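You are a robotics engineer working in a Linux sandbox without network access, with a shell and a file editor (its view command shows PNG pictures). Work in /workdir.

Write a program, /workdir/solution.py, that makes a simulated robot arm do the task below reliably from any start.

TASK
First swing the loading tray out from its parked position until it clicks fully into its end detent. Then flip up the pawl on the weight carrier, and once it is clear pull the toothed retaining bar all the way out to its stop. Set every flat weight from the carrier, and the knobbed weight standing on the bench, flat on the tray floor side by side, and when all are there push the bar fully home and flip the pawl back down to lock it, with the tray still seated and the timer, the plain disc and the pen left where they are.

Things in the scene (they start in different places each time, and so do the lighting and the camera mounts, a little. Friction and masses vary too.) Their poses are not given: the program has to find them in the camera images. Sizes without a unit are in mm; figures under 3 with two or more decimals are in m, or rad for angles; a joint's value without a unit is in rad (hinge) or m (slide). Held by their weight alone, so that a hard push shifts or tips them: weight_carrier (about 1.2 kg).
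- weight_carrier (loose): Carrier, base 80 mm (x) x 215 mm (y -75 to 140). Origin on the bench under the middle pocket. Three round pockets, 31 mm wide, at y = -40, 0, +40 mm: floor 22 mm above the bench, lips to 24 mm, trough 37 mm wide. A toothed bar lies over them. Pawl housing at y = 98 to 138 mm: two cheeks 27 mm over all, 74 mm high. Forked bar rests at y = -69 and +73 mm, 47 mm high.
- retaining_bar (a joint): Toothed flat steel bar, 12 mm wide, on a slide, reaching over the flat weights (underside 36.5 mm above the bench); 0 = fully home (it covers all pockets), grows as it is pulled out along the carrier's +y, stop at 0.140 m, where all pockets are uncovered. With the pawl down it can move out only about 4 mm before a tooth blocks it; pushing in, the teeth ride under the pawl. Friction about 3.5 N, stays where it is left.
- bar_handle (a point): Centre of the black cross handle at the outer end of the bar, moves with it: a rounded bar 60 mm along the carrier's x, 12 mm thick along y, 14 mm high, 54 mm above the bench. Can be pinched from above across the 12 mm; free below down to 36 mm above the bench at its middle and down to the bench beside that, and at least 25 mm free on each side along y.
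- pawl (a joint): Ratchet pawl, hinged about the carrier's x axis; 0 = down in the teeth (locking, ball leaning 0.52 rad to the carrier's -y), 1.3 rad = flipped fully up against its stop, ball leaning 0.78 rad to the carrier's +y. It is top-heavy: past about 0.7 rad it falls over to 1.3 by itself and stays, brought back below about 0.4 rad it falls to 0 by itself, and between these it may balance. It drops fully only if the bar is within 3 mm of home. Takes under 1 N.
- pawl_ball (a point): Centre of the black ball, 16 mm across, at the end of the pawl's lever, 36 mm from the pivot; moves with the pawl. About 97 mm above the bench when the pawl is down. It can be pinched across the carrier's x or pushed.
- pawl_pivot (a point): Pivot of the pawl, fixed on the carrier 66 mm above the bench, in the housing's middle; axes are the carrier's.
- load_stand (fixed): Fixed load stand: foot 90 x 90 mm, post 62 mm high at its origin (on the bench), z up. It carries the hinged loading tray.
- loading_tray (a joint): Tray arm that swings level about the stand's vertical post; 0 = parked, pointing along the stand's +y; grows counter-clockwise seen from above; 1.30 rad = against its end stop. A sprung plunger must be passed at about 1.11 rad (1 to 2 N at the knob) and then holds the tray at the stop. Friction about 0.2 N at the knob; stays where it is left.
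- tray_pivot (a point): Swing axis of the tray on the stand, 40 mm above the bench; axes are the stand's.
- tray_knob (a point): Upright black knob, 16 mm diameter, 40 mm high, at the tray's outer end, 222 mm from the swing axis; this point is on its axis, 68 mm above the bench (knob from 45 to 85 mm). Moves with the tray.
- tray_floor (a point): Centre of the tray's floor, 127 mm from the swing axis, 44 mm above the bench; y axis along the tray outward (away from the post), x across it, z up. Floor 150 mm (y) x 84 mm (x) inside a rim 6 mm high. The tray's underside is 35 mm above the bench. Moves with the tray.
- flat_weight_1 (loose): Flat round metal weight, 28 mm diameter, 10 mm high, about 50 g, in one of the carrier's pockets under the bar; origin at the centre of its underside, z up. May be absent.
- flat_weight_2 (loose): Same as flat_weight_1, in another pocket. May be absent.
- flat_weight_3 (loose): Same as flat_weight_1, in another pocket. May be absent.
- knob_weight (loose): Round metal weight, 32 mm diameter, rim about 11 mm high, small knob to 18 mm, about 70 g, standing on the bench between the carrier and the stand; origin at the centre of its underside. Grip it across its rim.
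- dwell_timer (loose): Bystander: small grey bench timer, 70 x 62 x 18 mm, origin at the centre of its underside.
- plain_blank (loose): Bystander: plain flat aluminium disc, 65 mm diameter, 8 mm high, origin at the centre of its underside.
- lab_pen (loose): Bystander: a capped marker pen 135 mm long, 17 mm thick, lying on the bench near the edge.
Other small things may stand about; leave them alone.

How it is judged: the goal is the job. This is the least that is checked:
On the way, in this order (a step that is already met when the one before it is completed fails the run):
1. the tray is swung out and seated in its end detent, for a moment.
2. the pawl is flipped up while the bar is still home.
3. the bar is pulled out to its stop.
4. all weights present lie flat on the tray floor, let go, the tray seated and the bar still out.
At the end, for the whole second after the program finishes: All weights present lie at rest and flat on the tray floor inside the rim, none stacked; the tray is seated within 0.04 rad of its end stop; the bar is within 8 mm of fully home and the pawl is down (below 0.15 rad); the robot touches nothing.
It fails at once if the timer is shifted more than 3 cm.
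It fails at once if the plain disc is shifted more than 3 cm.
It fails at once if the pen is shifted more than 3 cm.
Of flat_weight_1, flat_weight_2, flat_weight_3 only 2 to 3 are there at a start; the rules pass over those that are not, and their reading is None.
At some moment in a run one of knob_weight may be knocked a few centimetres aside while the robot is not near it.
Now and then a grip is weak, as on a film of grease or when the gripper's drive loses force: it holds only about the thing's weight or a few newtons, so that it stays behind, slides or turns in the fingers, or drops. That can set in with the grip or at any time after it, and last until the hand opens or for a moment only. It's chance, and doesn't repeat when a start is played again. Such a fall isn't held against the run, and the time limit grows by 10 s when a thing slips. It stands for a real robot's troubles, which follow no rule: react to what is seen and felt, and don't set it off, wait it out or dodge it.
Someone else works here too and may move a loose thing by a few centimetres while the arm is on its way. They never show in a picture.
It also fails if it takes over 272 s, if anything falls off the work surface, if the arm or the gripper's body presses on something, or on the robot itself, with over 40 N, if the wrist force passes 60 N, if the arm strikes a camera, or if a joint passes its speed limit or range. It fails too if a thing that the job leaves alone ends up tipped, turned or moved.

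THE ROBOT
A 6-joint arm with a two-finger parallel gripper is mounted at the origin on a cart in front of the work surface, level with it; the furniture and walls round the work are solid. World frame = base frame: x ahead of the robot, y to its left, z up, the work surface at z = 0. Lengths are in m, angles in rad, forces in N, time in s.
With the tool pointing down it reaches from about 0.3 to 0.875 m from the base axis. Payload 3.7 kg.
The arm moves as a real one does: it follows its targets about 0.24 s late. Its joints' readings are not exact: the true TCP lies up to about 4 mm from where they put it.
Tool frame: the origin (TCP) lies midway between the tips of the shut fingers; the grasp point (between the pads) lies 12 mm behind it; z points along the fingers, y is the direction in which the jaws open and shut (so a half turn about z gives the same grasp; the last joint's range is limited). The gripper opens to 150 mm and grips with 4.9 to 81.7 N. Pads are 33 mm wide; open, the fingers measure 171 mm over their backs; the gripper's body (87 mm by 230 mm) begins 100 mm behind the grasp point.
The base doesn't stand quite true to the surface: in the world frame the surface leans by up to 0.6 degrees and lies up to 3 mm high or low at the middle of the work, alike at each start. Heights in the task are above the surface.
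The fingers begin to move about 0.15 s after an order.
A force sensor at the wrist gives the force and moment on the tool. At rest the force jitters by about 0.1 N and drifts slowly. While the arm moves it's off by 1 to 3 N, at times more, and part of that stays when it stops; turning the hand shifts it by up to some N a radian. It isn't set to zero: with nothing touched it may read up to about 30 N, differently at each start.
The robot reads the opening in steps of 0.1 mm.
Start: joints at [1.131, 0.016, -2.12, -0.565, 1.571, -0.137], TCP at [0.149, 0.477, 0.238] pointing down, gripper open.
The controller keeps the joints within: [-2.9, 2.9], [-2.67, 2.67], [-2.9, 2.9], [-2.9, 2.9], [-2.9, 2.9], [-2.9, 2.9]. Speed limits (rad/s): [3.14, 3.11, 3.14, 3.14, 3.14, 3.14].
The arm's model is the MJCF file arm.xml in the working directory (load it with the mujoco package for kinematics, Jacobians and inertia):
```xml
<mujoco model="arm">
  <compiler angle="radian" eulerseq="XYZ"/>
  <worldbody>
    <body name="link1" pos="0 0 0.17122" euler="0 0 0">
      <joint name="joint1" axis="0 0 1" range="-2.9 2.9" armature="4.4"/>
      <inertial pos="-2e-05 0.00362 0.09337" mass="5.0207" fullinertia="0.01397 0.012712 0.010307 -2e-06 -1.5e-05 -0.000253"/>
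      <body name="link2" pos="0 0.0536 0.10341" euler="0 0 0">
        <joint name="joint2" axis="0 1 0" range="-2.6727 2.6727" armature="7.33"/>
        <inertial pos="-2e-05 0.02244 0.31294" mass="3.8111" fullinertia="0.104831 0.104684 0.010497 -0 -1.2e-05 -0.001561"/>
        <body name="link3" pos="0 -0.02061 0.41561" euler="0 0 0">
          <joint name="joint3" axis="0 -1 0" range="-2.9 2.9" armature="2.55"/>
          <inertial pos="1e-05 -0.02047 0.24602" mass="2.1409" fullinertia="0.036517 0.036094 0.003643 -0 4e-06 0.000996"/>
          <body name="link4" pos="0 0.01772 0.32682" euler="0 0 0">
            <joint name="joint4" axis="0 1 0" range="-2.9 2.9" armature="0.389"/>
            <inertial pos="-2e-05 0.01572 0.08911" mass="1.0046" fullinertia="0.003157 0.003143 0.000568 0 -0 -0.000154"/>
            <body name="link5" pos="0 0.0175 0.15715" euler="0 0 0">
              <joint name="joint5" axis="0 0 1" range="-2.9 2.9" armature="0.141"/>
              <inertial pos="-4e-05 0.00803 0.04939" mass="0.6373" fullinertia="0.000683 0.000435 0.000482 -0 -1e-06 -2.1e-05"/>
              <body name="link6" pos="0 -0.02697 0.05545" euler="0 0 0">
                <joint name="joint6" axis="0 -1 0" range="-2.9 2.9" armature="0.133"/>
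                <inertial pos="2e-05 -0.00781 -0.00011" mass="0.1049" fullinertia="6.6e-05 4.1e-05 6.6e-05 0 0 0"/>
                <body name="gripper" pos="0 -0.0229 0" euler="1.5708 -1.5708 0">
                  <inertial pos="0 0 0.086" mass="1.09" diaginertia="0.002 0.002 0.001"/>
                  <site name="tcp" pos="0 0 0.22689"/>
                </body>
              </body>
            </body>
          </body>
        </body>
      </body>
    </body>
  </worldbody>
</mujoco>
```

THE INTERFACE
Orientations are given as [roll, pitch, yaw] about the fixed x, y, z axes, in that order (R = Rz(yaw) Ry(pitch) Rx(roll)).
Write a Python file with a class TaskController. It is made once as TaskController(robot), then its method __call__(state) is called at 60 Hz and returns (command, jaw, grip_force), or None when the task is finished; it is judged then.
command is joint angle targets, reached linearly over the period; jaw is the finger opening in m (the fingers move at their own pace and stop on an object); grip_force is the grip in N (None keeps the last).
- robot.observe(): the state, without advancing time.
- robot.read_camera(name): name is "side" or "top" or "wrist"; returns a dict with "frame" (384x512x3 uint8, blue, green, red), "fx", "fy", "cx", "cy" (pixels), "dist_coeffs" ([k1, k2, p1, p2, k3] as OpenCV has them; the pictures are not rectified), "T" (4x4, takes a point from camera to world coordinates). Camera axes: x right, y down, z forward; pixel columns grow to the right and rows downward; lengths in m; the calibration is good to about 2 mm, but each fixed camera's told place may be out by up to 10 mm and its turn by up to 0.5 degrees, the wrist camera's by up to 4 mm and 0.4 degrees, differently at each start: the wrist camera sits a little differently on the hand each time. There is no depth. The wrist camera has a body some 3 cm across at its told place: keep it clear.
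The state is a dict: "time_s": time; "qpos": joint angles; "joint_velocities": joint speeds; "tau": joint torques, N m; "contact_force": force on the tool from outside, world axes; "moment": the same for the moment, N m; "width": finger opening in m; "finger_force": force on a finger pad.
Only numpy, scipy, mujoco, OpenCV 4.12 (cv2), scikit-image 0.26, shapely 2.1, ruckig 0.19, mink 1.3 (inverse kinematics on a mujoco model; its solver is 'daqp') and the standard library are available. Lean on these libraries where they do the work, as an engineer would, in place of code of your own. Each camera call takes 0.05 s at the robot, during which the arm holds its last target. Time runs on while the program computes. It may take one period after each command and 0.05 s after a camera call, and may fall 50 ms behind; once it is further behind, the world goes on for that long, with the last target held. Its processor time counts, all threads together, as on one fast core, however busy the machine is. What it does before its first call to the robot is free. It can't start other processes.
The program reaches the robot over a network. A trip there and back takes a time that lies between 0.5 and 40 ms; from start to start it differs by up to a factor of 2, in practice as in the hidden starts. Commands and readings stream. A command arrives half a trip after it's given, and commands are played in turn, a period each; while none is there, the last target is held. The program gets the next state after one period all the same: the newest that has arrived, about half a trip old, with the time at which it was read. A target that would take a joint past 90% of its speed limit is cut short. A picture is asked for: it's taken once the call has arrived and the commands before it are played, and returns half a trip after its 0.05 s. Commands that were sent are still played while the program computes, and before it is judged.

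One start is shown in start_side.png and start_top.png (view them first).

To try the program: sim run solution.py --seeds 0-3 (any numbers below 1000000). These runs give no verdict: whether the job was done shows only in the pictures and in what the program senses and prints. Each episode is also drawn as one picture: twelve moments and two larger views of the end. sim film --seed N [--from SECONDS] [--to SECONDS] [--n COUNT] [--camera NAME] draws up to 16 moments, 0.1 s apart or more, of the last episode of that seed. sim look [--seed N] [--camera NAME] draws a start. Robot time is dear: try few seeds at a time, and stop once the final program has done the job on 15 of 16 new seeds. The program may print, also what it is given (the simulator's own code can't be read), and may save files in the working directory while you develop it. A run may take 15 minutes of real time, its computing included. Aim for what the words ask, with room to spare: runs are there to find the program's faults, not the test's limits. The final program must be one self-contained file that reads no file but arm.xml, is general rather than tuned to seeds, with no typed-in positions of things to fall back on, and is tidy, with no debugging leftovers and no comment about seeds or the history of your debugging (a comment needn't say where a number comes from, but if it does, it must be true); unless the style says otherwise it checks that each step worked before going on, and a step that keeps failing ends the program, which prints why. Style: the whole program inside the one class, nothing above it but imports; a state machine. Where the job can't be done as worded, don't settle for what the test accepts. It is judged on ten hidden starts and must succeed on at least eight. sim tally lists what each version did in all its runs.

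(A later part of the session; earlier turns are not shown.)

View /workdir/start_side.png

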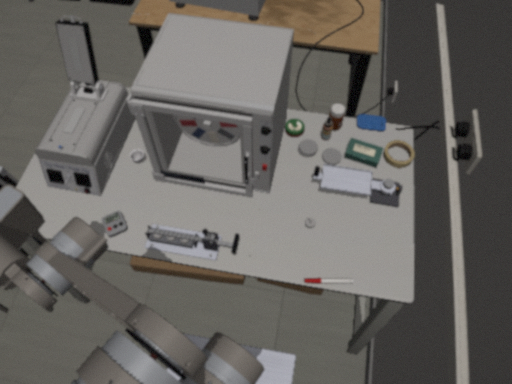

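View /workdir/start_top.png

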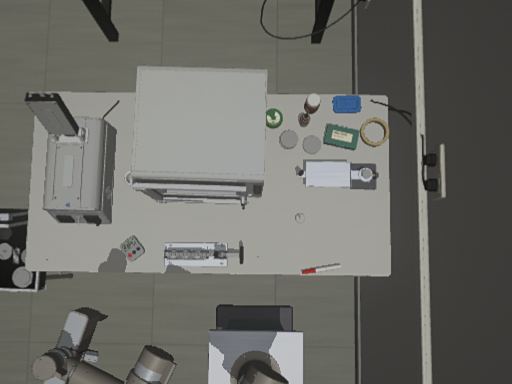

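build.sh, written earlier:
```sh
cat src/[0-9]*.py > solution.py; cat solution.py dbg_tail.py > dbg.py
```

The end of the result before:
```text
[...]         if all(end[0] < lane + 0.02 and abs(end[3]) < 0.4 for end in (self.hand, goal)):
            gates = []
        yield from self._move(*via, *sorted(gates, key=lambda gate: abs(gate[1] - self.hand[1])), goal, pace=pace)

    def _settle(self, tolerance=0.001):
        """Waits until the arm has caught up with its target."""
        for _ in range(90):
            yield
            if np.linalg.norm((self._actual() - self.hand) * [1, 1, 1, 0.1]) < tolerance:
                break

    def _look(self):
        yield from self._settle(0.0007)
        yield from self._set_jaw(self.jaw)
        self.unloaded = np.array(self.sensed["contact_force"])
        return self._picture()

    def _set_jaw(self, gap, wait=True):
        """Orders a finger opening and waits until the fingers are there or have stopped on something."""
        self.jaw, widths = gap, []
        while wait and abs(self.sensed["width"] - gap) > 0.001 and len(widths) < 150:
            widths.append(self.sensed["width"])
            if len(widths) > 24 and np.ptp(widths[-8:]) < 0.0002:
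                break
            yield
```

```bash
cd /workdir && cat > k2.py <<'E'
from off import *
sh,log,top=load('07330')
ims=[]
for i,v in enumerate(sh):
    if i in (5,20):
        w=use(v); p=t._fit_carrier(w); print(i,v['state'],p,t.mount)
        ims.append(draw(w,[(t._carrier_shape,p)],k=4)[340:820,300:1800])
        if i==20: ims.append(draw(w,[],k=4)[340:820,300:1800])
mont(ims,1)
E
python k2.py
```

View /workdir/m.png

```text
5 raise pawl [ 0.41    0.2299 -0.001   0.0071 -0.0079 -3.0533 -0.0029 -0.0427] [ 0.0012 -0.0008  0.0021 -0.0011 -0.0058 -0.0005]
20 push bar [ 0.4087  0.2294 -0.0005  0.0071 -0.0079 -3.0436 -0.0047  1.1405] [ 0.0012 -0.0008  0.002  -0.0011 -0.0058 -0.0005]
```

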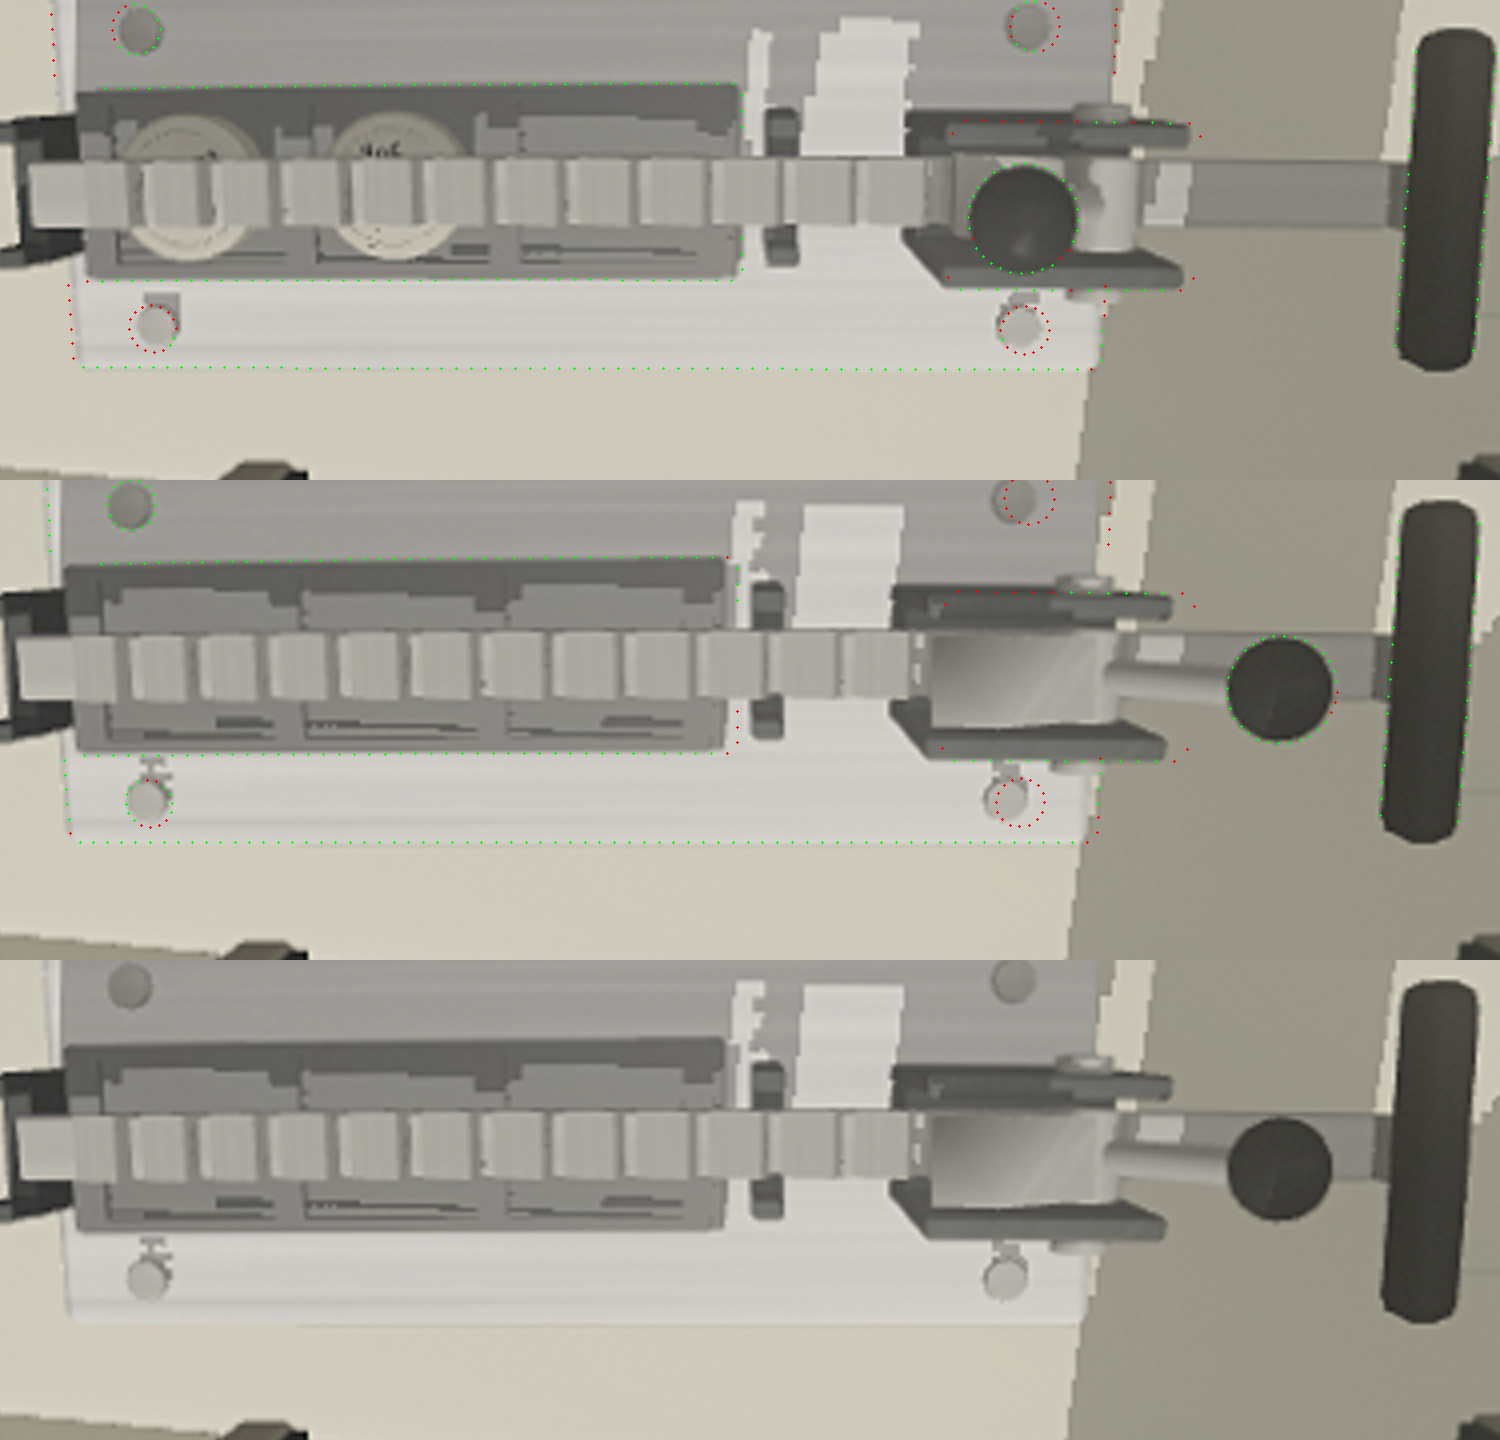

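```bash
cd /workdir && grep -m12 -n 'fit' d/07330.txt | cut -c1-200; cat > k3.py <<'E'
from off import *
import glob
for f in sorted(glob.glob('d*/?????.pkl')):
    sh,log,top=pickle.load(open(f,'rb'))
    if 'landmark' not in sh[0]: continue
    vs=[use(v) for v in sh[:3]]; c=t._fit_carrier(vs[2])
    print(f)
    for dz in (-.006,-.003,0,.003):
        p=c.copy(); p[2]+=dz; t.mount=np.zeros(6); t0=time.process_time()
        for _ in range(2):
            p,t.mount,s=t._fit(vs,t._carrier_shape,p,[0.005, 0.005, 0.005, 0.005, 0.005, 0.03, 0.004, 0.1],[0.003, 0.003, 0, 0.004, 0.004, 0.006])
        print('  ',dz,p,t.mount,'%.2f'%s,'%.2fs'%(time.process_time()-t0))
    if '07330' in f: mont([draw(v,[(t._carrier_shape,p)],k=3) for v in vs],1)
E
python k3.py
```

View /workdir/m.png

```text
5:   3.5   fit _carrier_shape [ 0.4117  0.2314 -0.002   0.      0.     -3.0502  0.      0.0014]  0.80
7:   6.2   fit _carrier_shape [ 0.4105  0.2302 -0.0016  0.      0.     -3.0513  0.     -0.0501]  0.86
9:   8.2   fit _carrier_shape [ 0.4112  0.2309  0.0013  0.      0.     -3.052  -0.0014 -0.0201]  0.85
10:   8.2   fit _carrier_shape [ 0.4104  0.2315  0.0012  0.0051 -0.0062 -3.0524 -0.0014 -0.0114] [ 0.0007 -0.0007  0.     -0.0006 -0.004  -0.    ] 0.82
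11:   8.2   fit _carrier_shape [ 0.4103  0.2315  0.0012  0.0071 -0.0079 -3.0521 -0.0015 -0.0067] [ 0.0012 -0.0008  0.     -0.0011 -0.0058 -0.0005] 0.82
16:  17.6   fit _tray_shape [ 0.6784 -0.3693 -0.0005  0.      0.      0.2012  0.    ]  0.95
17:  17.6   fit _stand_shape [ 0.6783 -0.3695  0.     -0.0019  0.0005  0.1074  0.0931]  0.90
21:  28.6   fit _tray_shape [ 0.6779 -0.369   0.     -0.0019  0.0005  0.1074  1.2913]  0.89
24:  32.5   fit _carrier_shape [ 0.41    0.2299 -0.001   0.0071 -0.0079 -3.0533 -0.0029 -0.0427]  0.79
27:  39.4   fit _carrier_shape [ 0.41    0.2297 -0.0011  0.0071 -0.0079 -3.0521 -0.003   1.2094]  0.82
30:  39.8   fit _carrier_shape [ 0.4098  0.2311 -0.0009  0.0071 -0.0079 -3.051  -0.0017  1.2761]  0.84
33:  55.3   fit _carrier_shape [ 0.4078  0.2303 -0.0009  0.0071 -0.0079 -3.0436  0.1373  1.2668]  0.84
d/07330.pkl
   -0.006 [ 0.4106  0.2312  0.0005  0.0094 -0.0074 -3.056  -0.0015 -0.0032] [ 0.0014 -0.0007  0.     -0.0009 -0.006   0.0034] 0.84 0.40s
   -0.003 [ 0.4104  0.2315  0.0012  0.0075 -0.0078 -3.0527 -0.0015 -0.0054] [ 0.0012 -0.0008  0.     -0.001  -0.0058  0.0001] 0.82 0.39s
   0 [ 0.4103  0.2315  0.0012  0.0071 -0.0079 -3.0521 -0.0015 -0.0067] [ 0.0012 -0.0008  0.     -0.0011 -0.0058 -0.0005] 0.82 0.34s
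   0.003 [ 0.4103  0.2316  0.0013  0.007  -0.0079 -3.0513 -0.0015 -0.0067] [ 0.0011 -0.0008  0.     -0.001  -0.0056 -0.0012] 0.81 0.41s
d/43902.pkl
   -0.006 [ 0.4362  0.2538 -0.0059  0.0101 -0.0033 -3.0973 -0.0001  0.0079] [ 0.0035 -0.0007  0.     -0.0027 -0.0045  0.0003] 0.91 0.34s
   -0.003 [ 0.4362  0.2538 -0.0059  0.0102 -0.0034 -3.0972 -0.0001  0.0081] [ 0.0035 -0.0007  0.     -0.0027 -0.0046  0.0002] 0.91 0.31s
   0 [ 0.4362  0.2538 -0.0059  0.0101 -0.0034 -3.0973 -0.0001  0.0078] [ 0.0035 -0.0007  0.     -0.0028 -0.0046  0.0004] 0.91 0.28s
   0.003 [ 0.4362  0.2538 -0.0059  0.0101 -0.0034 -3.0973 -0.0001  0.0081] [ 0.0035 -0.0007  0.     -0.0027 -0.0045  0.0003] 0.91 0.31s
d_old/00447.pkl
   -0.006 [ 0.4346  0.2626 -0.0062  0.008  -0.0034 -3.1061  0.0004  0.0122] [-0.0018 -0.0019  0.     -0.0015 -0.0045  0.0012] 0.91 0.31s
   -0.003 [ 0.4346  0.2626 -0.0062  0.0079 -0.0034 -3.106   0.0004  0.0122] [-0.0018 -0.0019  0.     -0.0015 -0.0045  0.0011] 0.91 0.33s
   0 [ 0.4346  0.2626 -0.0062  0.008  -0.0034 -3.1062  0.0004  0.0121] [-0.0018 -0.0019  0.     -0.0016 -0.0045  0.0013] 0.91 0.30s
   0.003 [ 0.4346  0.2626 -0.0062  0.0079 -0.0034 -3.1061  0.0004  0.0121] [-0.0018 -0.0019  0.     -0.0015 -0.0046  0.0012] 0.91 0.33s
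d_old/01775.pkl
   -0.006 [ 0.4367  0.2365 -0.0029  0.009  -0.0042 -3.0477  0.0002  0.0144] [ 0.0016 -0.0023  0.     -0.001  -0.0081  0.0049] 0.85 0.31s
   -0.003 [ 0.4366  0.2365 -0.0029  0.009  -0.0042 -3.0475  0.0002  0.0145] [ 0.0016 -0.0023  0.     -0.001  -0.0082  0.0047] 0.85 0.32s
   0 [ 0.4366  0.2365 -0.0029  0.009  -0.0042 -3.0475  0.0002  0.0144] [ 0.0016 -0.0023  0.     -0.001  -0.0082  0.0048] 0.85 0.27s
   0.003 [ 0.4367  0.2365 -0.0029  0.009  -0.0042 -3.0476  0.0002  0.0144] [ 0.0016 -0.0023  0.     -0.001  -0.0082  0.0048] 0.85 0.33s
d_old/11676.pkl
   -0.006 [ 0.4153  0.2371 -0.0053  0.0057 -0.0024 -3.1263  0.0005  0.0073] [ 0.0043 -0.001   0.      0.0019 -0.0051 -0.0015] 0.92 0.36s
   -0.003 [ 0.4153  0.2371 -0.0053  0.0056 -0.0024 -3.1262  0.0005  0.0071] [ 0.0043 -0.001   0.      0.002  -0.0051 -0.0016] 0.92 0.38s
   0 [ 0.4153  0.2371 -0.0053  0.0055 -0.0024 -3.1262  0.0005  0.0071] [ 0.0043 -0.001   0.      0.002  -0.0051 -0.0016] 0.92 0.31s
   0.003 [ 0.4153  0.2371 -0.0053  0.0054 -0.0024 -3.1264  0.0005  0.0067] [ 0.0043 -0.001   0.      0.002  -0.0051 -0.0014] 0.92 0.38s
d_old/12491.pkl
   -0.006 [ 0.4244  0.2699 -0.0047  0.0077 -0.0049 -3.0253  0.0007  0.0196] [ 0.0031  0.0019  0.     -0.0028 -0.004   0.0047] 0.88 0.34s
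   -0.003 [ 0.4244  0.2699 -0.0047  0.0077 -0.005  -3.0254  0.0007  0.0195] [ 0.0031  0.0019  0.     -0.0028 -0.0039  0.0048] 0.88 0.31s
   0 [ 0.4244  0.2699 -0.0047  0.0077 -0.005  -3.0254  0.0007  0.0195] [ 0.0031  0.0019  0.     -0.0028 -0.004   0.0048] 0.87 0.31s
   0.003 [ 0.4244  0.2699 -0.0047  0.0076 -0.005  -3.0254  0.0005  0.0192] [ 0.0031  0.0019  0.     -0.0028 -0.004   0.0048] 0.87 0.34s
d_old/15540.pkl
   -0.006 [ 0.4281  0.2672 -0.0038  0.0075 -0.0032 -3.1086  0.0004  0.0107] [ 0.0011  0.0006  0.     -0.0006 -0.0015  0.0039] 0.91 0.32s
   -0.003 [ 0.4281  0.2672 -0.0038  0.0074 -0.0032 -3.1087  0.0004  0.0104] [ 0.0011  0.0006  0.     -0.0007 -0.0015  0.0039] 0.91 0.28s
   0 [ 0.4281  0.2672 -0.0038  0.0074 -0.0032 -3.1087  0.0004  0.0103] [ 0.0011  0.0006  0.     -0.0006 -0.0015  0.0039] 0.91 0.27s
   0.003 [ 0.4281  0.2672 -0.0038  0.0074 -0.0032 -3.1087  0.0004  0.0102] [ 0.0011  0.0006  0.     -0.0006 -0.0015  0.004 ] 0.91 0.32s
d_old/42379.pkl
   -0.006 [ 0.4393  0.2478 -0.007   0.0066 -0.0035 -3.1312  0.0001  0.0062] [ 0.0002 -0.0009  0.     -0.0035 -0.0033  0.009 ] 0.90 0.32s
   -0.003 [ 0.4393  0.2478 -0.007   0.0066 -0.0034 -3.1312  0.0001  0.006 ] [ 0.0002 -0.0009  0.     -0.0034 -0.0032  0.009 ] 0.90 0.30s
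   0 [ 0.4393  0.2478 -0.007   0.0065 -0.0034 -3.1312  0.0001  0.0059] [ 0.0002 -0.0009  0.     -0.0035 -0.0032  0.009 ] 0.90 0.25s
   0.003 [ 0.4393  0.2478 -0.007   0.0065 -0.0034 -3.1312  0.0001  0.0058] [ 0.0002 -0.0009  0.     -0.0035 -0.0032  0.0089] 0.90 0.30s
d_old/59275.pkl
   -0.006 [ 0.4094  0.2341 -0.003   0.0058 -0.0038 -3.0724  0.0006  0.0084] [ 0.0011 -0.0014  0.     -0.0055 -0.0032  0.0067] 0.86 0.30s
   -0.003 [ 0.4094  0.2341 -0.0029  0.0057 -0.0038 -3.0723  0.0006  0.0084] [ 0.0011 -0.0014  0.     -0.0055 -0.0033  0.0066] 0.86 0.28s
   0 [ 0.4094  0.2341 -0.0029  0.0057 -0.0039 -3.0724  0.0006  0.0083] [ 0.0011 -0.0015  0.     -0.0055 -0.0033  0.0067] 0.86 0.25s
   0.003 [ 0.4094  0.2341 -0.0029  0.0057 -0.0038 -3.0723  0.0006  0.0082] [ 0.0011 -0.0015  0.     -0.0056 -0.0033  0.0066] 0.86 0.28s
d_old/60719.pkl
   -0.006 [ 0.4249  0.2394 -0.0009  0.0074 -0.0027 -3.0913  0.      0.0055] [ 0.0012 -0.0022  0.     -0.0039 -0.0029  0.0022] 0.91 0.33s
   -0.003 [ 0.4249  0.2394 -0.0009  0.0073 -0.0027 -3.0913  0.      0.0052] [ 0.0012 -0.0022  0.     -0.0039 -0.0029  0.0023] 0.91 0.31s
   0 [ 0.4249  0.2394 -0.0009  0.0073 -0.0027 -3.0914  0.      0.0053] [ 0.0012 -0.0022  0.     -0.0038 -0.0029  0.0023] 0.92 0.26s
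   0.003 [ 0.4249  0.2394 -0.0009  0.0073 -0.0027 -3.0914  0.      0.0051] [ 0.0012 -0.0022  0.     -0.0039 -0.0028  0.0023] 0.92 0.29s
d_old/88102.pkl
   -0.006 [ 0.4178  0.2717 -0.0029  0.009  -0.0045 -3.0451 -0.0001  0.0065] [ 0.0019  0.0007  0.      0.0007 -0.0036  0.0001] 0.92 0.30s
   -0.003 [ 0.4178  0.2717 -0.0029  0.009  -0.0045 -3.0451 -0.0001  0.0065] [ 0.0019  0.0007  0.      0.0008 -0.0036  0.0001] 0.92 0.33s
   0 [ 0.4178  0.2717 -0.0029  0.009  -0.0045 -3.0451 -0.0001  0.0064] [ 0.0019  0.0007  0.      0.0007 -0.0036  0.0002] 0.92 0.28s
   0.003 [ 0.4178  0.2717 -0.0029  0.0089 -0.0045 -3.0451 -0.0001  0.0064] [ 0.002   0.0007  0.      0.0007 -0.0036  0.0002] 0.92 0.30s
```

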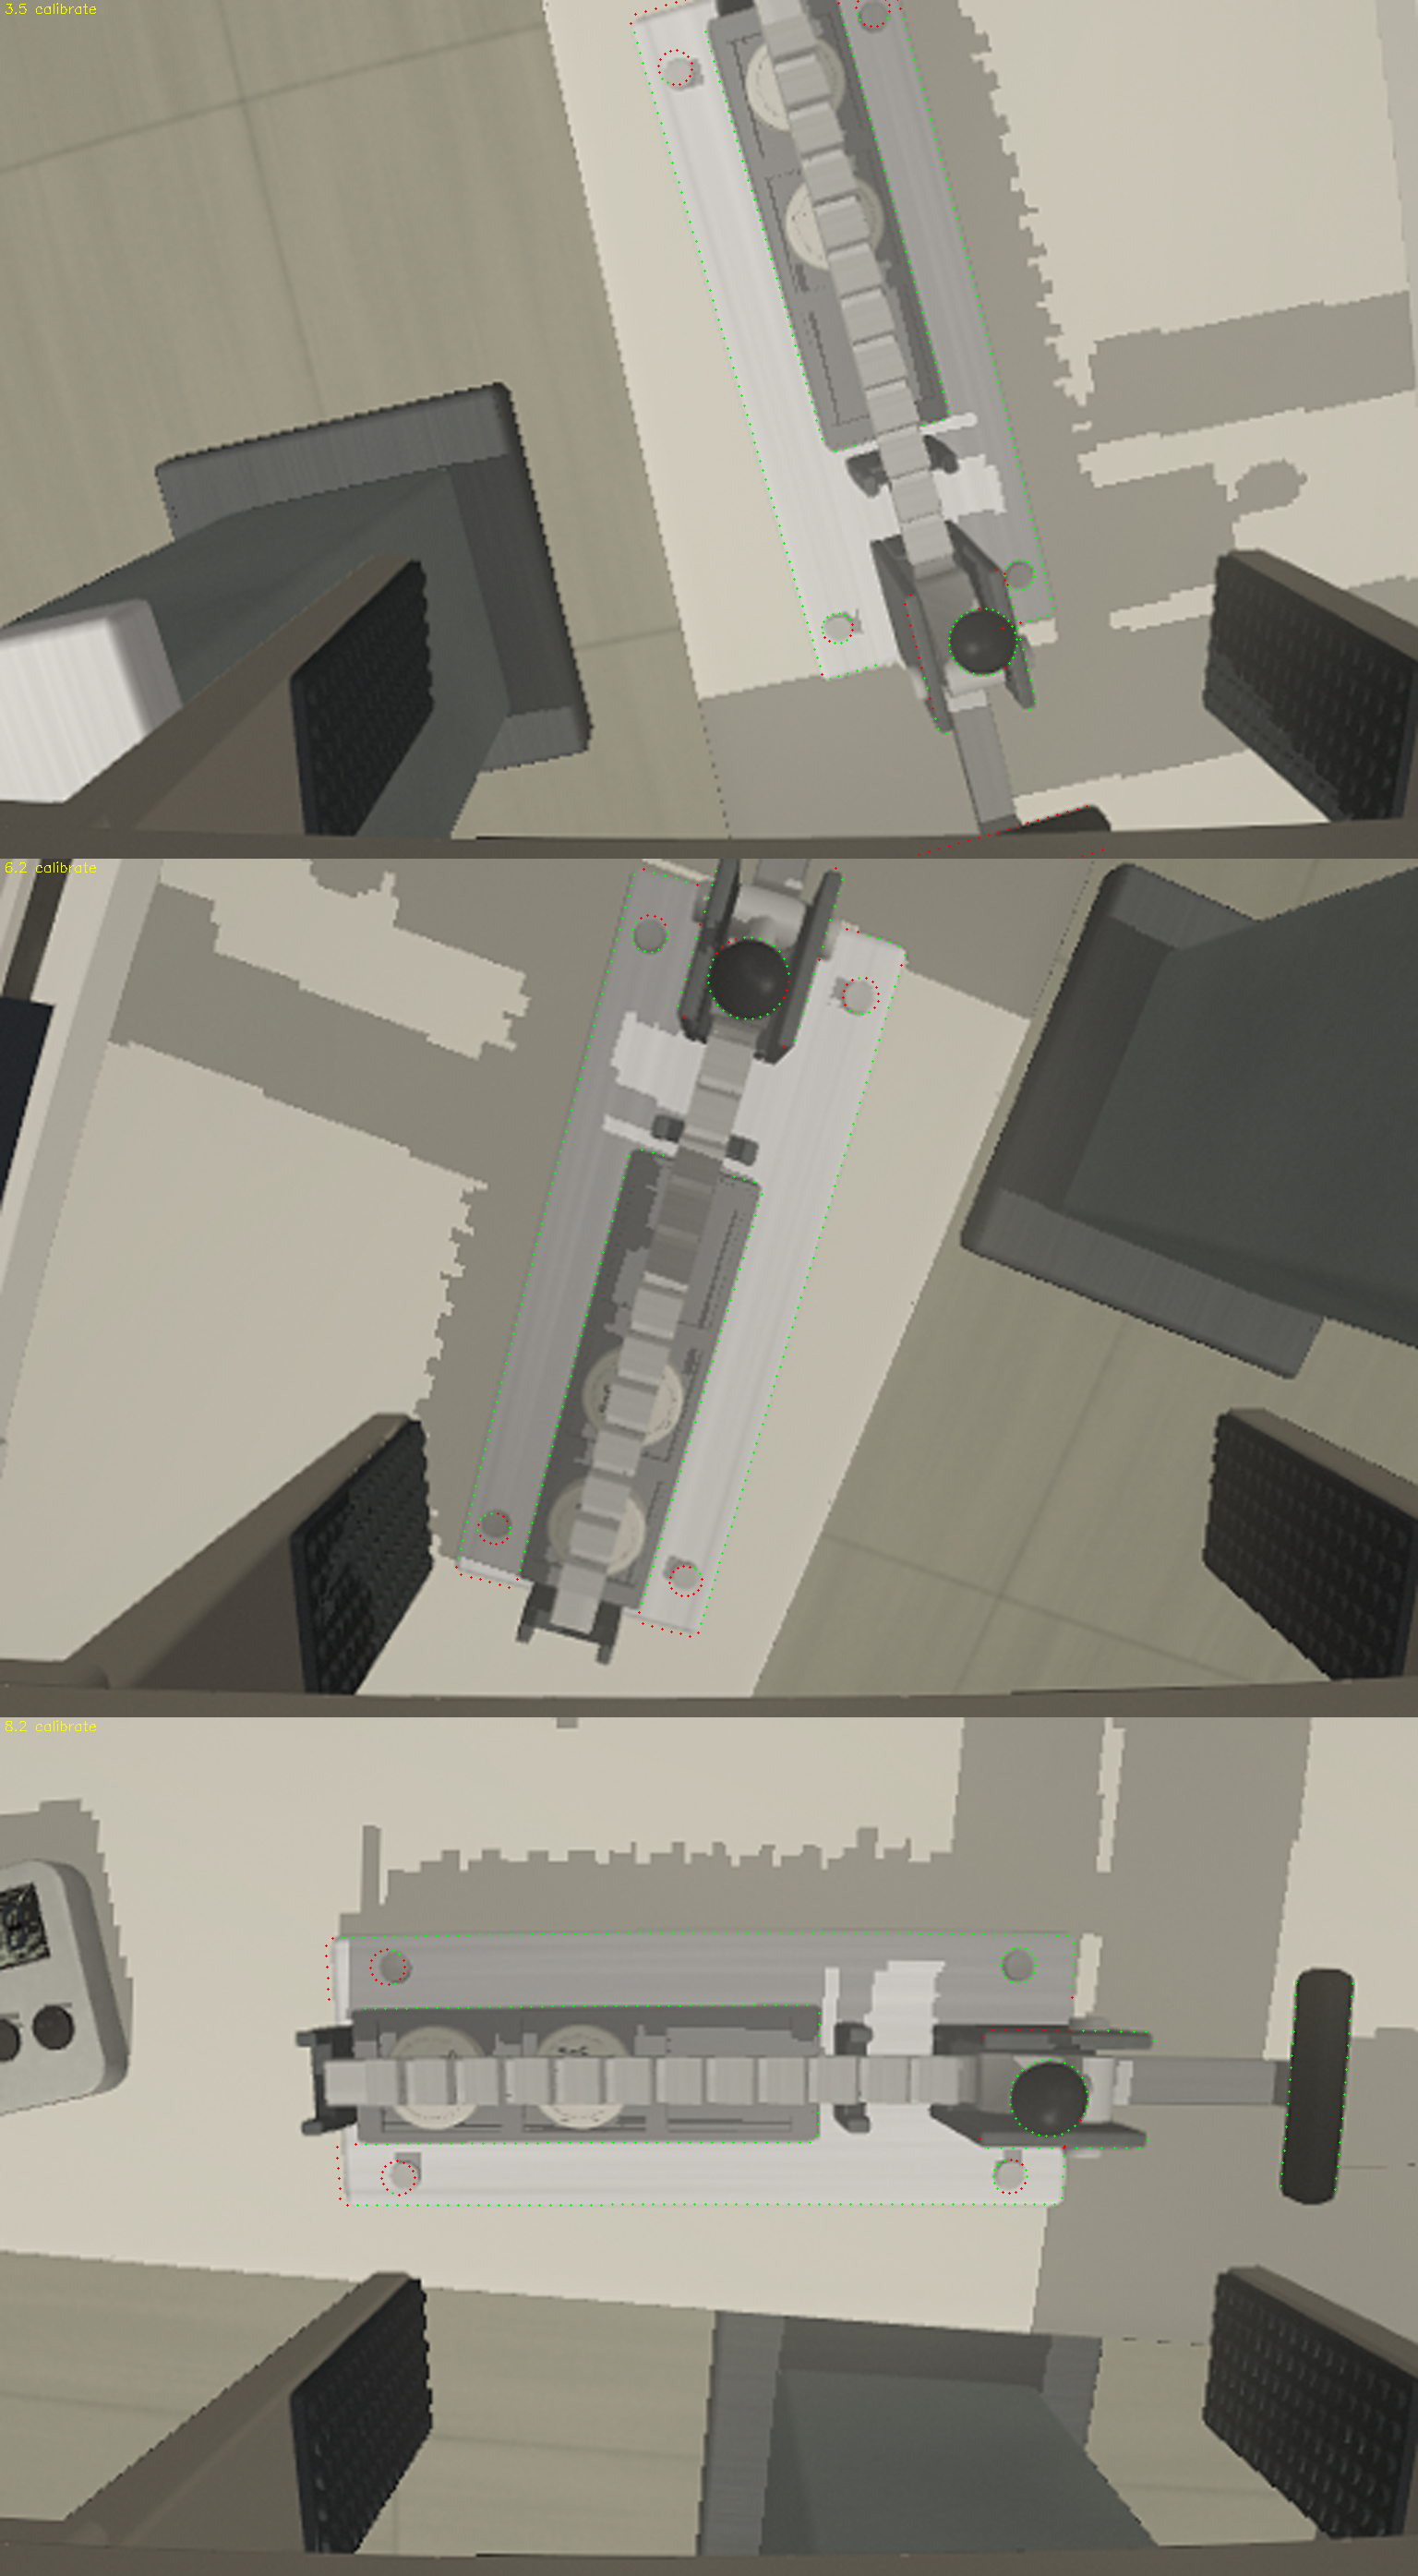

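```bash
cd /workdir && cp solution.py v19.py && cat > e.py <<'E'
from ed import *
rep('''    YAW, BAR, PAWL, SWING = 5, 6, 7, 6          # places in the pose vectors
''','''    YAW, BAR, PAWL, SWING = 5, 6, 7, 6          # places in the pose vectors
    BEVEL = 8                                   # how much wider the carrier's base looks when its bevel is lit
''')
rep('''        self.body_edges, self.trough_edges = self._make_body_edges()''','''        self.base_edges, self.trough_edges, self.detail_edges = self._make_body_edges()''')
rep('np.r_[carrier, 0, 0], np','np.r_[carrier, 0, 0, 0], np')
rep('''[0.005, 0.005, 0.005, 0.005, 0.005, 0.03, 0.004, 0.1],''','''[0.005, 0.005, 0.005, 0.005, 0.005, 0.03, 0.004, 0.1, 0.001],''')
between('''        """Edges of the carrier's body, the trough apart''','''    def _ball_shape''','''        base = self._rectangle(-0.0386, 0.0386, -0.0736, 0.1386, self.BASE_TOP, -1)
        trough = self._rectangle(-0.0185, 0.0185, -0.065, 0.065, 0.024, 1)
        cheeks = self._rectangle(-0.0135, 0.0135, 0.098, 0.138, 0.074, 1)
        bolts = [self._circle((x, y, 0.0115), 0.0049, 1, count=16) for x in (-0.03, 0.03) for y in (-0.055, 0.122)]
        return (base[abs(base[:, 0]) > 0.02], trough[(abs(trough[:, 0]) > 0.008) & (trough[:, 1] > -0.064)],
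                np.vstack([cheeks[abs(cheeks[:, 0]) > 0.01], *bolts]))

    def _body_shape(self, pose, eye):
        """The carrier's body. The trough's walls show, so its outline depends on the view."""
        base, trough = self.base_edges.copy(), self.trough_edges.copy()
        base[:, 0] += np.sign(base[:, 0]) * pose[self.BEVEL]
        facing = np.cross(eye - trough[:, :3], trough[:, 3:6])[:, 2] > 0
        trough[facing, 2] = self.BASE_TOP
        return np.vstack([base, trough, self.detail_edges])

''')
rep('else 0.004, 0, 0, 0.03, 0, 0]','else 0.004, 0, 0, 0.03, 0, 0, 0.0007]')
rep('abs(np.r_[self.body_edges[:, 3], self.trough_edges[:, 3]]) > 0.5','abs(self._body_shape(pose, np.zeros(3))[:, 3]) > 0.5')
E
cat ed.py; python e.py; sh build.sh; grep -n -A26 'def _make_body_edges' solution.py
sed -i "s/t.carrier=v\['carrier'\].copy()/t.carrier=np.r_[v['carrier'],0][:9]/" off.py
cat > k4.py <<'E'
from off import *
import glob
for f in sorted(glob.glob('d*/?????.pkl')):
    sh,log,top=pickle.load(open(f,'rb'))
    if 'landmark' not in sh[0]: continue
    vs=[use(v) for v in sh[:3]]; use(sh[0]); zs=[]
    for v in vs: t.carrier=t._fit_carrier(v); zs.append(t.carrier[2])
    p=t.carrier
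    for _ in range(2):
        p,t.mount,s=t._fit(vs,t._carrier_shape,p,[0.005, 0.005, 0.005, 0.005, 0.005, 0.03, 0.004, 0.1,0.001],[0.003, 0.003, 0, 0.004, 0.004, 0.006])
    print(f,np.array(zs),p,t.mount,'%.2f'%s); m=t.mount.copy(); o=[]
    for v in sh:
        if v['state'] in('raise pawl','pull bar','push bar','lower pawl','view pockets'):
            w=use(v); t.mount=m.copy(); t.carrier=p.copy(); q=t._fit_carrier(w)
            if q is None: o.append('None'); continue
            p=q; o.append('%s:%.1f/%.2f(z%.1f b%.1f)'%(v['state'][:4],p[6]*1e3,p[7],p[2]*1e3,p[8]*1e3))
    print('    ',' '.join(o))
E
python k4.py
```

```text
import glob
def rep(a,b):
    hits=[f for f in glob.glob('src/*.py') if a in open(f).read()]
    assert len(hits)==1 and open(hits[0]).read().count(a)==1,(a,hits)
    s=open(hits[0]).read();open(hits[0],'w').write(s.replace(a,b))
def between(a,b,new):
    hits=[f for f in glob.glob('src/*.py') if a in open(f).read()]
    assert len(hits)==1 and open(hits[0]).read().count(a)==1,(a,hits)
    v=open(hits[0]).read();i=v.index(a);j=v.index(b,i) if b else len(v);open(hits[0],'w').write(v[:i]+new+v[j:])
983:    def _make_body_edges(self):
984-        base = self._rectangle(-0.0386, 0.0386, -0.0736, 0.1386, self.BASE_TOP, -1)
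985-        trough = self._rectangle(-0.0185, 0.0185, -0.065, 0.065, 0.024, 1)
986-        cheeks = self._rectangle(-0.0135, 0.0135, 0.098, 0.138, 0.074, 1)
987-        bolts = [self._circle((x, y, 0.0115), 0.0049, 1, count=16) for x in (-0.03, 0.03) for y in (-0.055, 0.122)]
988-        return (base[abs(base[:, 0]) > 0.02], trough[(abs(trough[:, 0]) > 0.008) & (trough[:, 1] > -0.064)],
989-                np.vstack([cheeks[abs(cheeks[:, 0]) > 0.01], *bolts]))
990-
991-    def _body_shape(self, pose, eye):
992-        """The carrier's body. The trough's walls show, so its outline depends on the view."""
993-        base, trough = self.base_edges.copy(), self.trough_edges.copy()
994-        base[:, 0] += np.sign(base[:, 0]) * pose[self.BEVEL]
995-        facing = np.cross(eye - trough[:, :3], trough[:, 3:6])[:, 2] > 0
996-        trough[facing, 2] = self.BASE_TOP
997-        return np.vstack([base, trough, self.detail_edges])
998-
999-    def _ball_shape(self, pose, eye):
1000-        centre = self._ball_centre(pose[self.PAWL])
1001-        return self._circle(centre, 0.008, 1, eye - centre)
1002-
1003-    def _handle_shape(self, pose, eye):
1004-        y = self.HANDLE_Y + pose[self.BAR]
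1005-        return self._black_rod((-0.028, y, self.HANDLE_Z), (0.028, y, self.HANDLE_Z), 0.0067, eye)
1006-
1007-    def _carrier_shape(self, pose, eye):
1008-        return np.vstack([self._body_shape(pose, eye), self._ball_shape(pose, eye), self._handle_shape(pose, eye)])
1009-
d/07330.pkl [-0.0032 -0.004  -0.0034] [ 0.4111  0.2306 -0.0031  0.0094 -0.0089 -3.0598 -0.0002  0.0058  0.0006] [ 0.0027 -0.001   0.     -0.0017 -0.008   0.0069] 0.91
     rais:-0.8/-0.01(z-3.2 b0.6) rais:-0.8/1.30(z-3.3 b0.6) pull:-0.6/1.32(z-3.4 b0.8) pull:139.7/1.28(z-3.6 b0.6) view:139.7/1.28(z-3.5 b0.7) view:139.7/1.28(z-3.3 b0.7) push:139.7/1.29(z-3.5 b0.8) push:121.7/1.29(z-3.7 b0.5) push:-0.5/1.32(z-3.7 b0.8) lowe:-0.4/1.33(z-3.7 b0.8) lowe:-0.5/-0.00(z-3.6 b0.7)
d/43902.pkl [-0.0054 -0.0061 -0.0057] [ 0.4361  0.2539 -0.0058  0.0106 -0.0033 -3.0969 -0.0002  0.0081 -0.0001] [ 0.0034 -0.0007  0.     -0.0025 -0.0044 -0.0001] 0.91
     rais:-0.8/-0.00(z-5.9 b-0.0) rais:-0.6/1.32(z-6.1 b-0.0) pull:-0.7/1.32(z-6.2 b-0.2) pull:139.8/1.29(z-6.4 b-0.3) view:139.8/1.29(z-6.1 b0.0) view:139.8/1.29(z-5.9 b0.0) view:139.8/1.29(z-5.8 b-0.0) push:139.5/1.29(z-6.1 b-0.3) push:123.5/1.29(z-6.4 b-0.3) push:-0.5/1.32(z-6.4 b-0.1) lowe:-0.5/1.32(z-6.3 b-0.1) lowe:-0.5/0.00(z-6.3 b-0.0)
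d_old/00447.pkl [-0.0053 -0.0059 -0.0056] [ 0.4345  0.2626 -0.0057  0.0083 -0.0035 -3.1048  0.0001  0.0094 -0.0002] [-0.0018 -0.0018  0.     -0.0013 -0.0047 -0.0001] 0.91
     rais:-0.4/-0.00(z-5.8 b-0.2) rais:-0.2/1.33(z-6.0 b-0.2) pull:-0.2/1.33(z-6.1 b-0.1) pull:140.6/1.29(z-6.5 b-0.3) view:140.6/1.29(z-6.3 b-0.1) view:140.6/1.29(z-6.1 b-0.1) view:140.6/1.29(z-5.9 b-0.1) view:140.6/1.29(z-5.8 b-0.1) push:140.1/1.28(z-6.1 b-0.4) push:-0.2/1.33(z-6.1 b-0.2) lowe:-0.2/1.33(z-6.1 b-0.1) lowe:-0.2/-0.00(z-6.1 b-0.2)
d_old/01775.pkl [-0.0024 -0.0033 -0.0032] [ 0.4366  0.2366 -0.0029  0.009  -0.0041 -3.0472  0.0002  0.0141 -0.    ] [ 0.0016 -0.0023  0.     -0.001  -0.0081  0.0045] 0.85
     rais:-0.3/-0.00(z-3.1 b-0.0) rais:-0.2/1.33(z-3.2 b-0.0) pull:-0.2/1.33(z-3.3 b-0.0) pull:140.5/1.29(z-3.6 b-0.2) view:140.5/1.29(z-3.3 b0.1) view:140.5/1.29(z-3.0 b0.0) view:140.5/1.29(z-2.8 b0.0)
d_old/11676.pkl [-0.0036 -0.0045 -0.0039] [ 0.4152  0.2373 -0.004   0.0062 -0.0019 -3.1257 -0.0001  0.0031 -0.0003] [ 0.0037 -0.0009  0.      0.0021 -0.0039 -0.0022] 0.90
     rais:-0.5/-0.01(z-4.1 b-0.3) rais:-0.5/1.32(z-4.2 b-0.3) pull:-0.4/1.31(z-4.3 b-0.2) pull:130.3/1.28(z-4.5 b-0.5) pull:137.5/1.28(z-4.7 b-0.4) view:137.5/1.32(z-4.6 b-0.3) view:137.5/1.32(z-4.3 b-0.3) view:137.5/1.32(z-4.3 b-0.3) push:137.3/1.27(z-4.4 b-0.5) push:-0.5/1.32(z-4.4 b-0.3) lowe:-0.4/1.32(z-4.4 b-0.3) lowe:-0.6/-0.01(z-4.3 b-0.2)
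d_old/12491.pkl [-0.0037 -0.004  -0.0039] [ 0.4243  0.27   -0.0039  0.0087 -0.0048 -3.0233  0.0002  0.0171 -0.0003] [ 0.0029  0.0018  0.     -0.0028 -0.0039  0.0029] 0.88
     rais:-0.3/0.00(z-4.1 b-0.2) rais:-0.3/1.33(z-4.2 b-0.2) pull:-0.2/1.33(z-4.2 b-0.2) pull:140.5/1.30(z-4.6 b-0.3) view:140.5/1.35(z-4.3 b-0.2) view:140.5/1.35(z-4.2 b-0.2) push:140.3/1.29(z-4.5 b-0.4) push:-0.1/1.34(z-4.5 b-0.2) lowe:-0.1/1.34(z-4.5 b-0.2) lowe:-0.2/0.00(z-4.5 b-0.2)
d_old/15540.pkl [-0.003  -0.0036 -0.0036] [ 0.428   0.2672 -0.0035  0.0083 -0.003  -3.1082  0.0002  0.0102 -0.0001] [ 0.001   0.0006  0.     -0.0005 -0.0014  0.0035] 0.91
     rais:-0.4/-0.01(z-3.7 b-0.1) rais:-0.3/1.32(z-3.8 b-0.1) pull:-0.2/1.33(z-3.9 b-0.1) pull:140.4/1.28(z-4.2 b-0.2) view:140.4/1.28(z-3.8 b-0.0) view:140.4/1.28(z-3.5 b-0.1) view:140.4/1.28(z-3.4 b-0.1) view:140.4/1.28(z-3.3 b-0.1)
d_old/42379.pkl [-0.0065 -0.0071 -0.007 ] [ 0.4393  0.2478 -0.0069  0.0069 -0.0032 -3.1309  0.      0.0055 -0.0001] [ 0.0001 -0.0008  0.     -0.0034 -0.0031  0.0086] 0.90
     None None rais:-0.5/-0.01(z-7.2 b-0.1) rais:-0.4/1.32(z-7.3 b-0.1) pull:-0.3/1.33(z-7.5 b-0.1) pull:140.6/1.28(z-7.8 b-0.2) view:140.6/1.28(z-7.5 b0.0) view:140.6/1.28(z-7.3 b-0.0) view:140.6/1.28(z-7.2 b-0.0) push:140.3/1.28(z-7.6 b-0.3) push:-0.2/1.32(z-7.6 b0.1) lowe:-0.2/1.32(z-7.6 b-0.0) lowe:-0.2/-0.01(z-7.5 b0.0)
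d_old/59275.pkl [-0.0018 -0.0027 -0.0022] [ 0.4092  0.2341 -0.0024  0.0099 -0.0028 -3.0695  0.0002  0.0121 -0.0003] [ 0.0007 -0.0016  0.     -0.0059 -0.0026  0.0037] 0.88
     None None rais:-0.4/-0.01(z-2.6 b-0.4) rais:-0.3/1.33(z-2.8 b-0.3) pull:-0.3/1.33(z-2.8 b-0.4) pull:140.4/1.29(z-3.2 b-0.5) view:140.4/1.29(z-2.7 b-0.2) view:140.4/1.29(z-2.4 b-0.3) push:140.1/1.29(z-2.8 b-0.5) push:-0.2/1.34(z-2.9 b-0.3) lowe:-0.2/1.34(z-3.0 b-0.3) lowe:-0.2/0.00(z-3.0 b-0.3)
d_old/60719.pkl [-0.0006 -0.001  -0.001 ] [ 0.4249  0.2394 -0.0009  0.0072 -0.0028 -3.0913  0.0001  0.0055  0.    ] [ 0.0013 -0.0023  0.     -0.004  -0.003   0.0022] 0.91
     rais:-0.4/-0.01(z-1.2 b0.1) rais:-0.3/1.32(z-1.4 b0.1) pull:-0.2/1.33(z-1.5 b0.1) pull:140.5/1.28(z-1.7 b-0.1) view:140.5/1.33(z-1.5 b0.1) view:140.5/1.33(z-1.1 b0.1) view:140.5/1.33(z-0.9 b0.0) push:140.1/1.27(z-1.3 b-0.2) push:-0.2/1.33(z-1.4 b0.0) lowe:-0.1/1.33(z-1.5 b0.0) lowe:-0.2/-0.01(z-1.5 b0.0)
d_old/88102.pkl [-0.0024 -0.0033 -0.0028] [ 0.4178  0.2717 -0.0029  0.0088 -0.0045 -3.0452 -0.0001  0.0064  0.    ] [ 0.002   0.0007  0.      0.0008 -0.0036  0.0002] 0.92
     rais:-0.6/-0.01(z-3.1 b-0.0) rais:-0.6/1.32(z-3.2 b0.1) pull:-0.5/1.32(z-3.3 b0.1) pull:140.0/1.28(z-3.6 b-0.1) view:140.0/1.28(z-3.4 b0.1) view:140.0/1.28(z-3.2 b0.1) view:140.0/1.28(z-3.1 b0.1) push:139.8/1.28(z-3.4 b-0.0) push:125.4/1.28(z-3.6 b-0.1) push:-0.4/1.32(z-3.5 b0.1) lowe:-0.4/1.32(z-3.5 b0.1) lowe:-0.4/-0.01(z-3.4 b0.0)
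```

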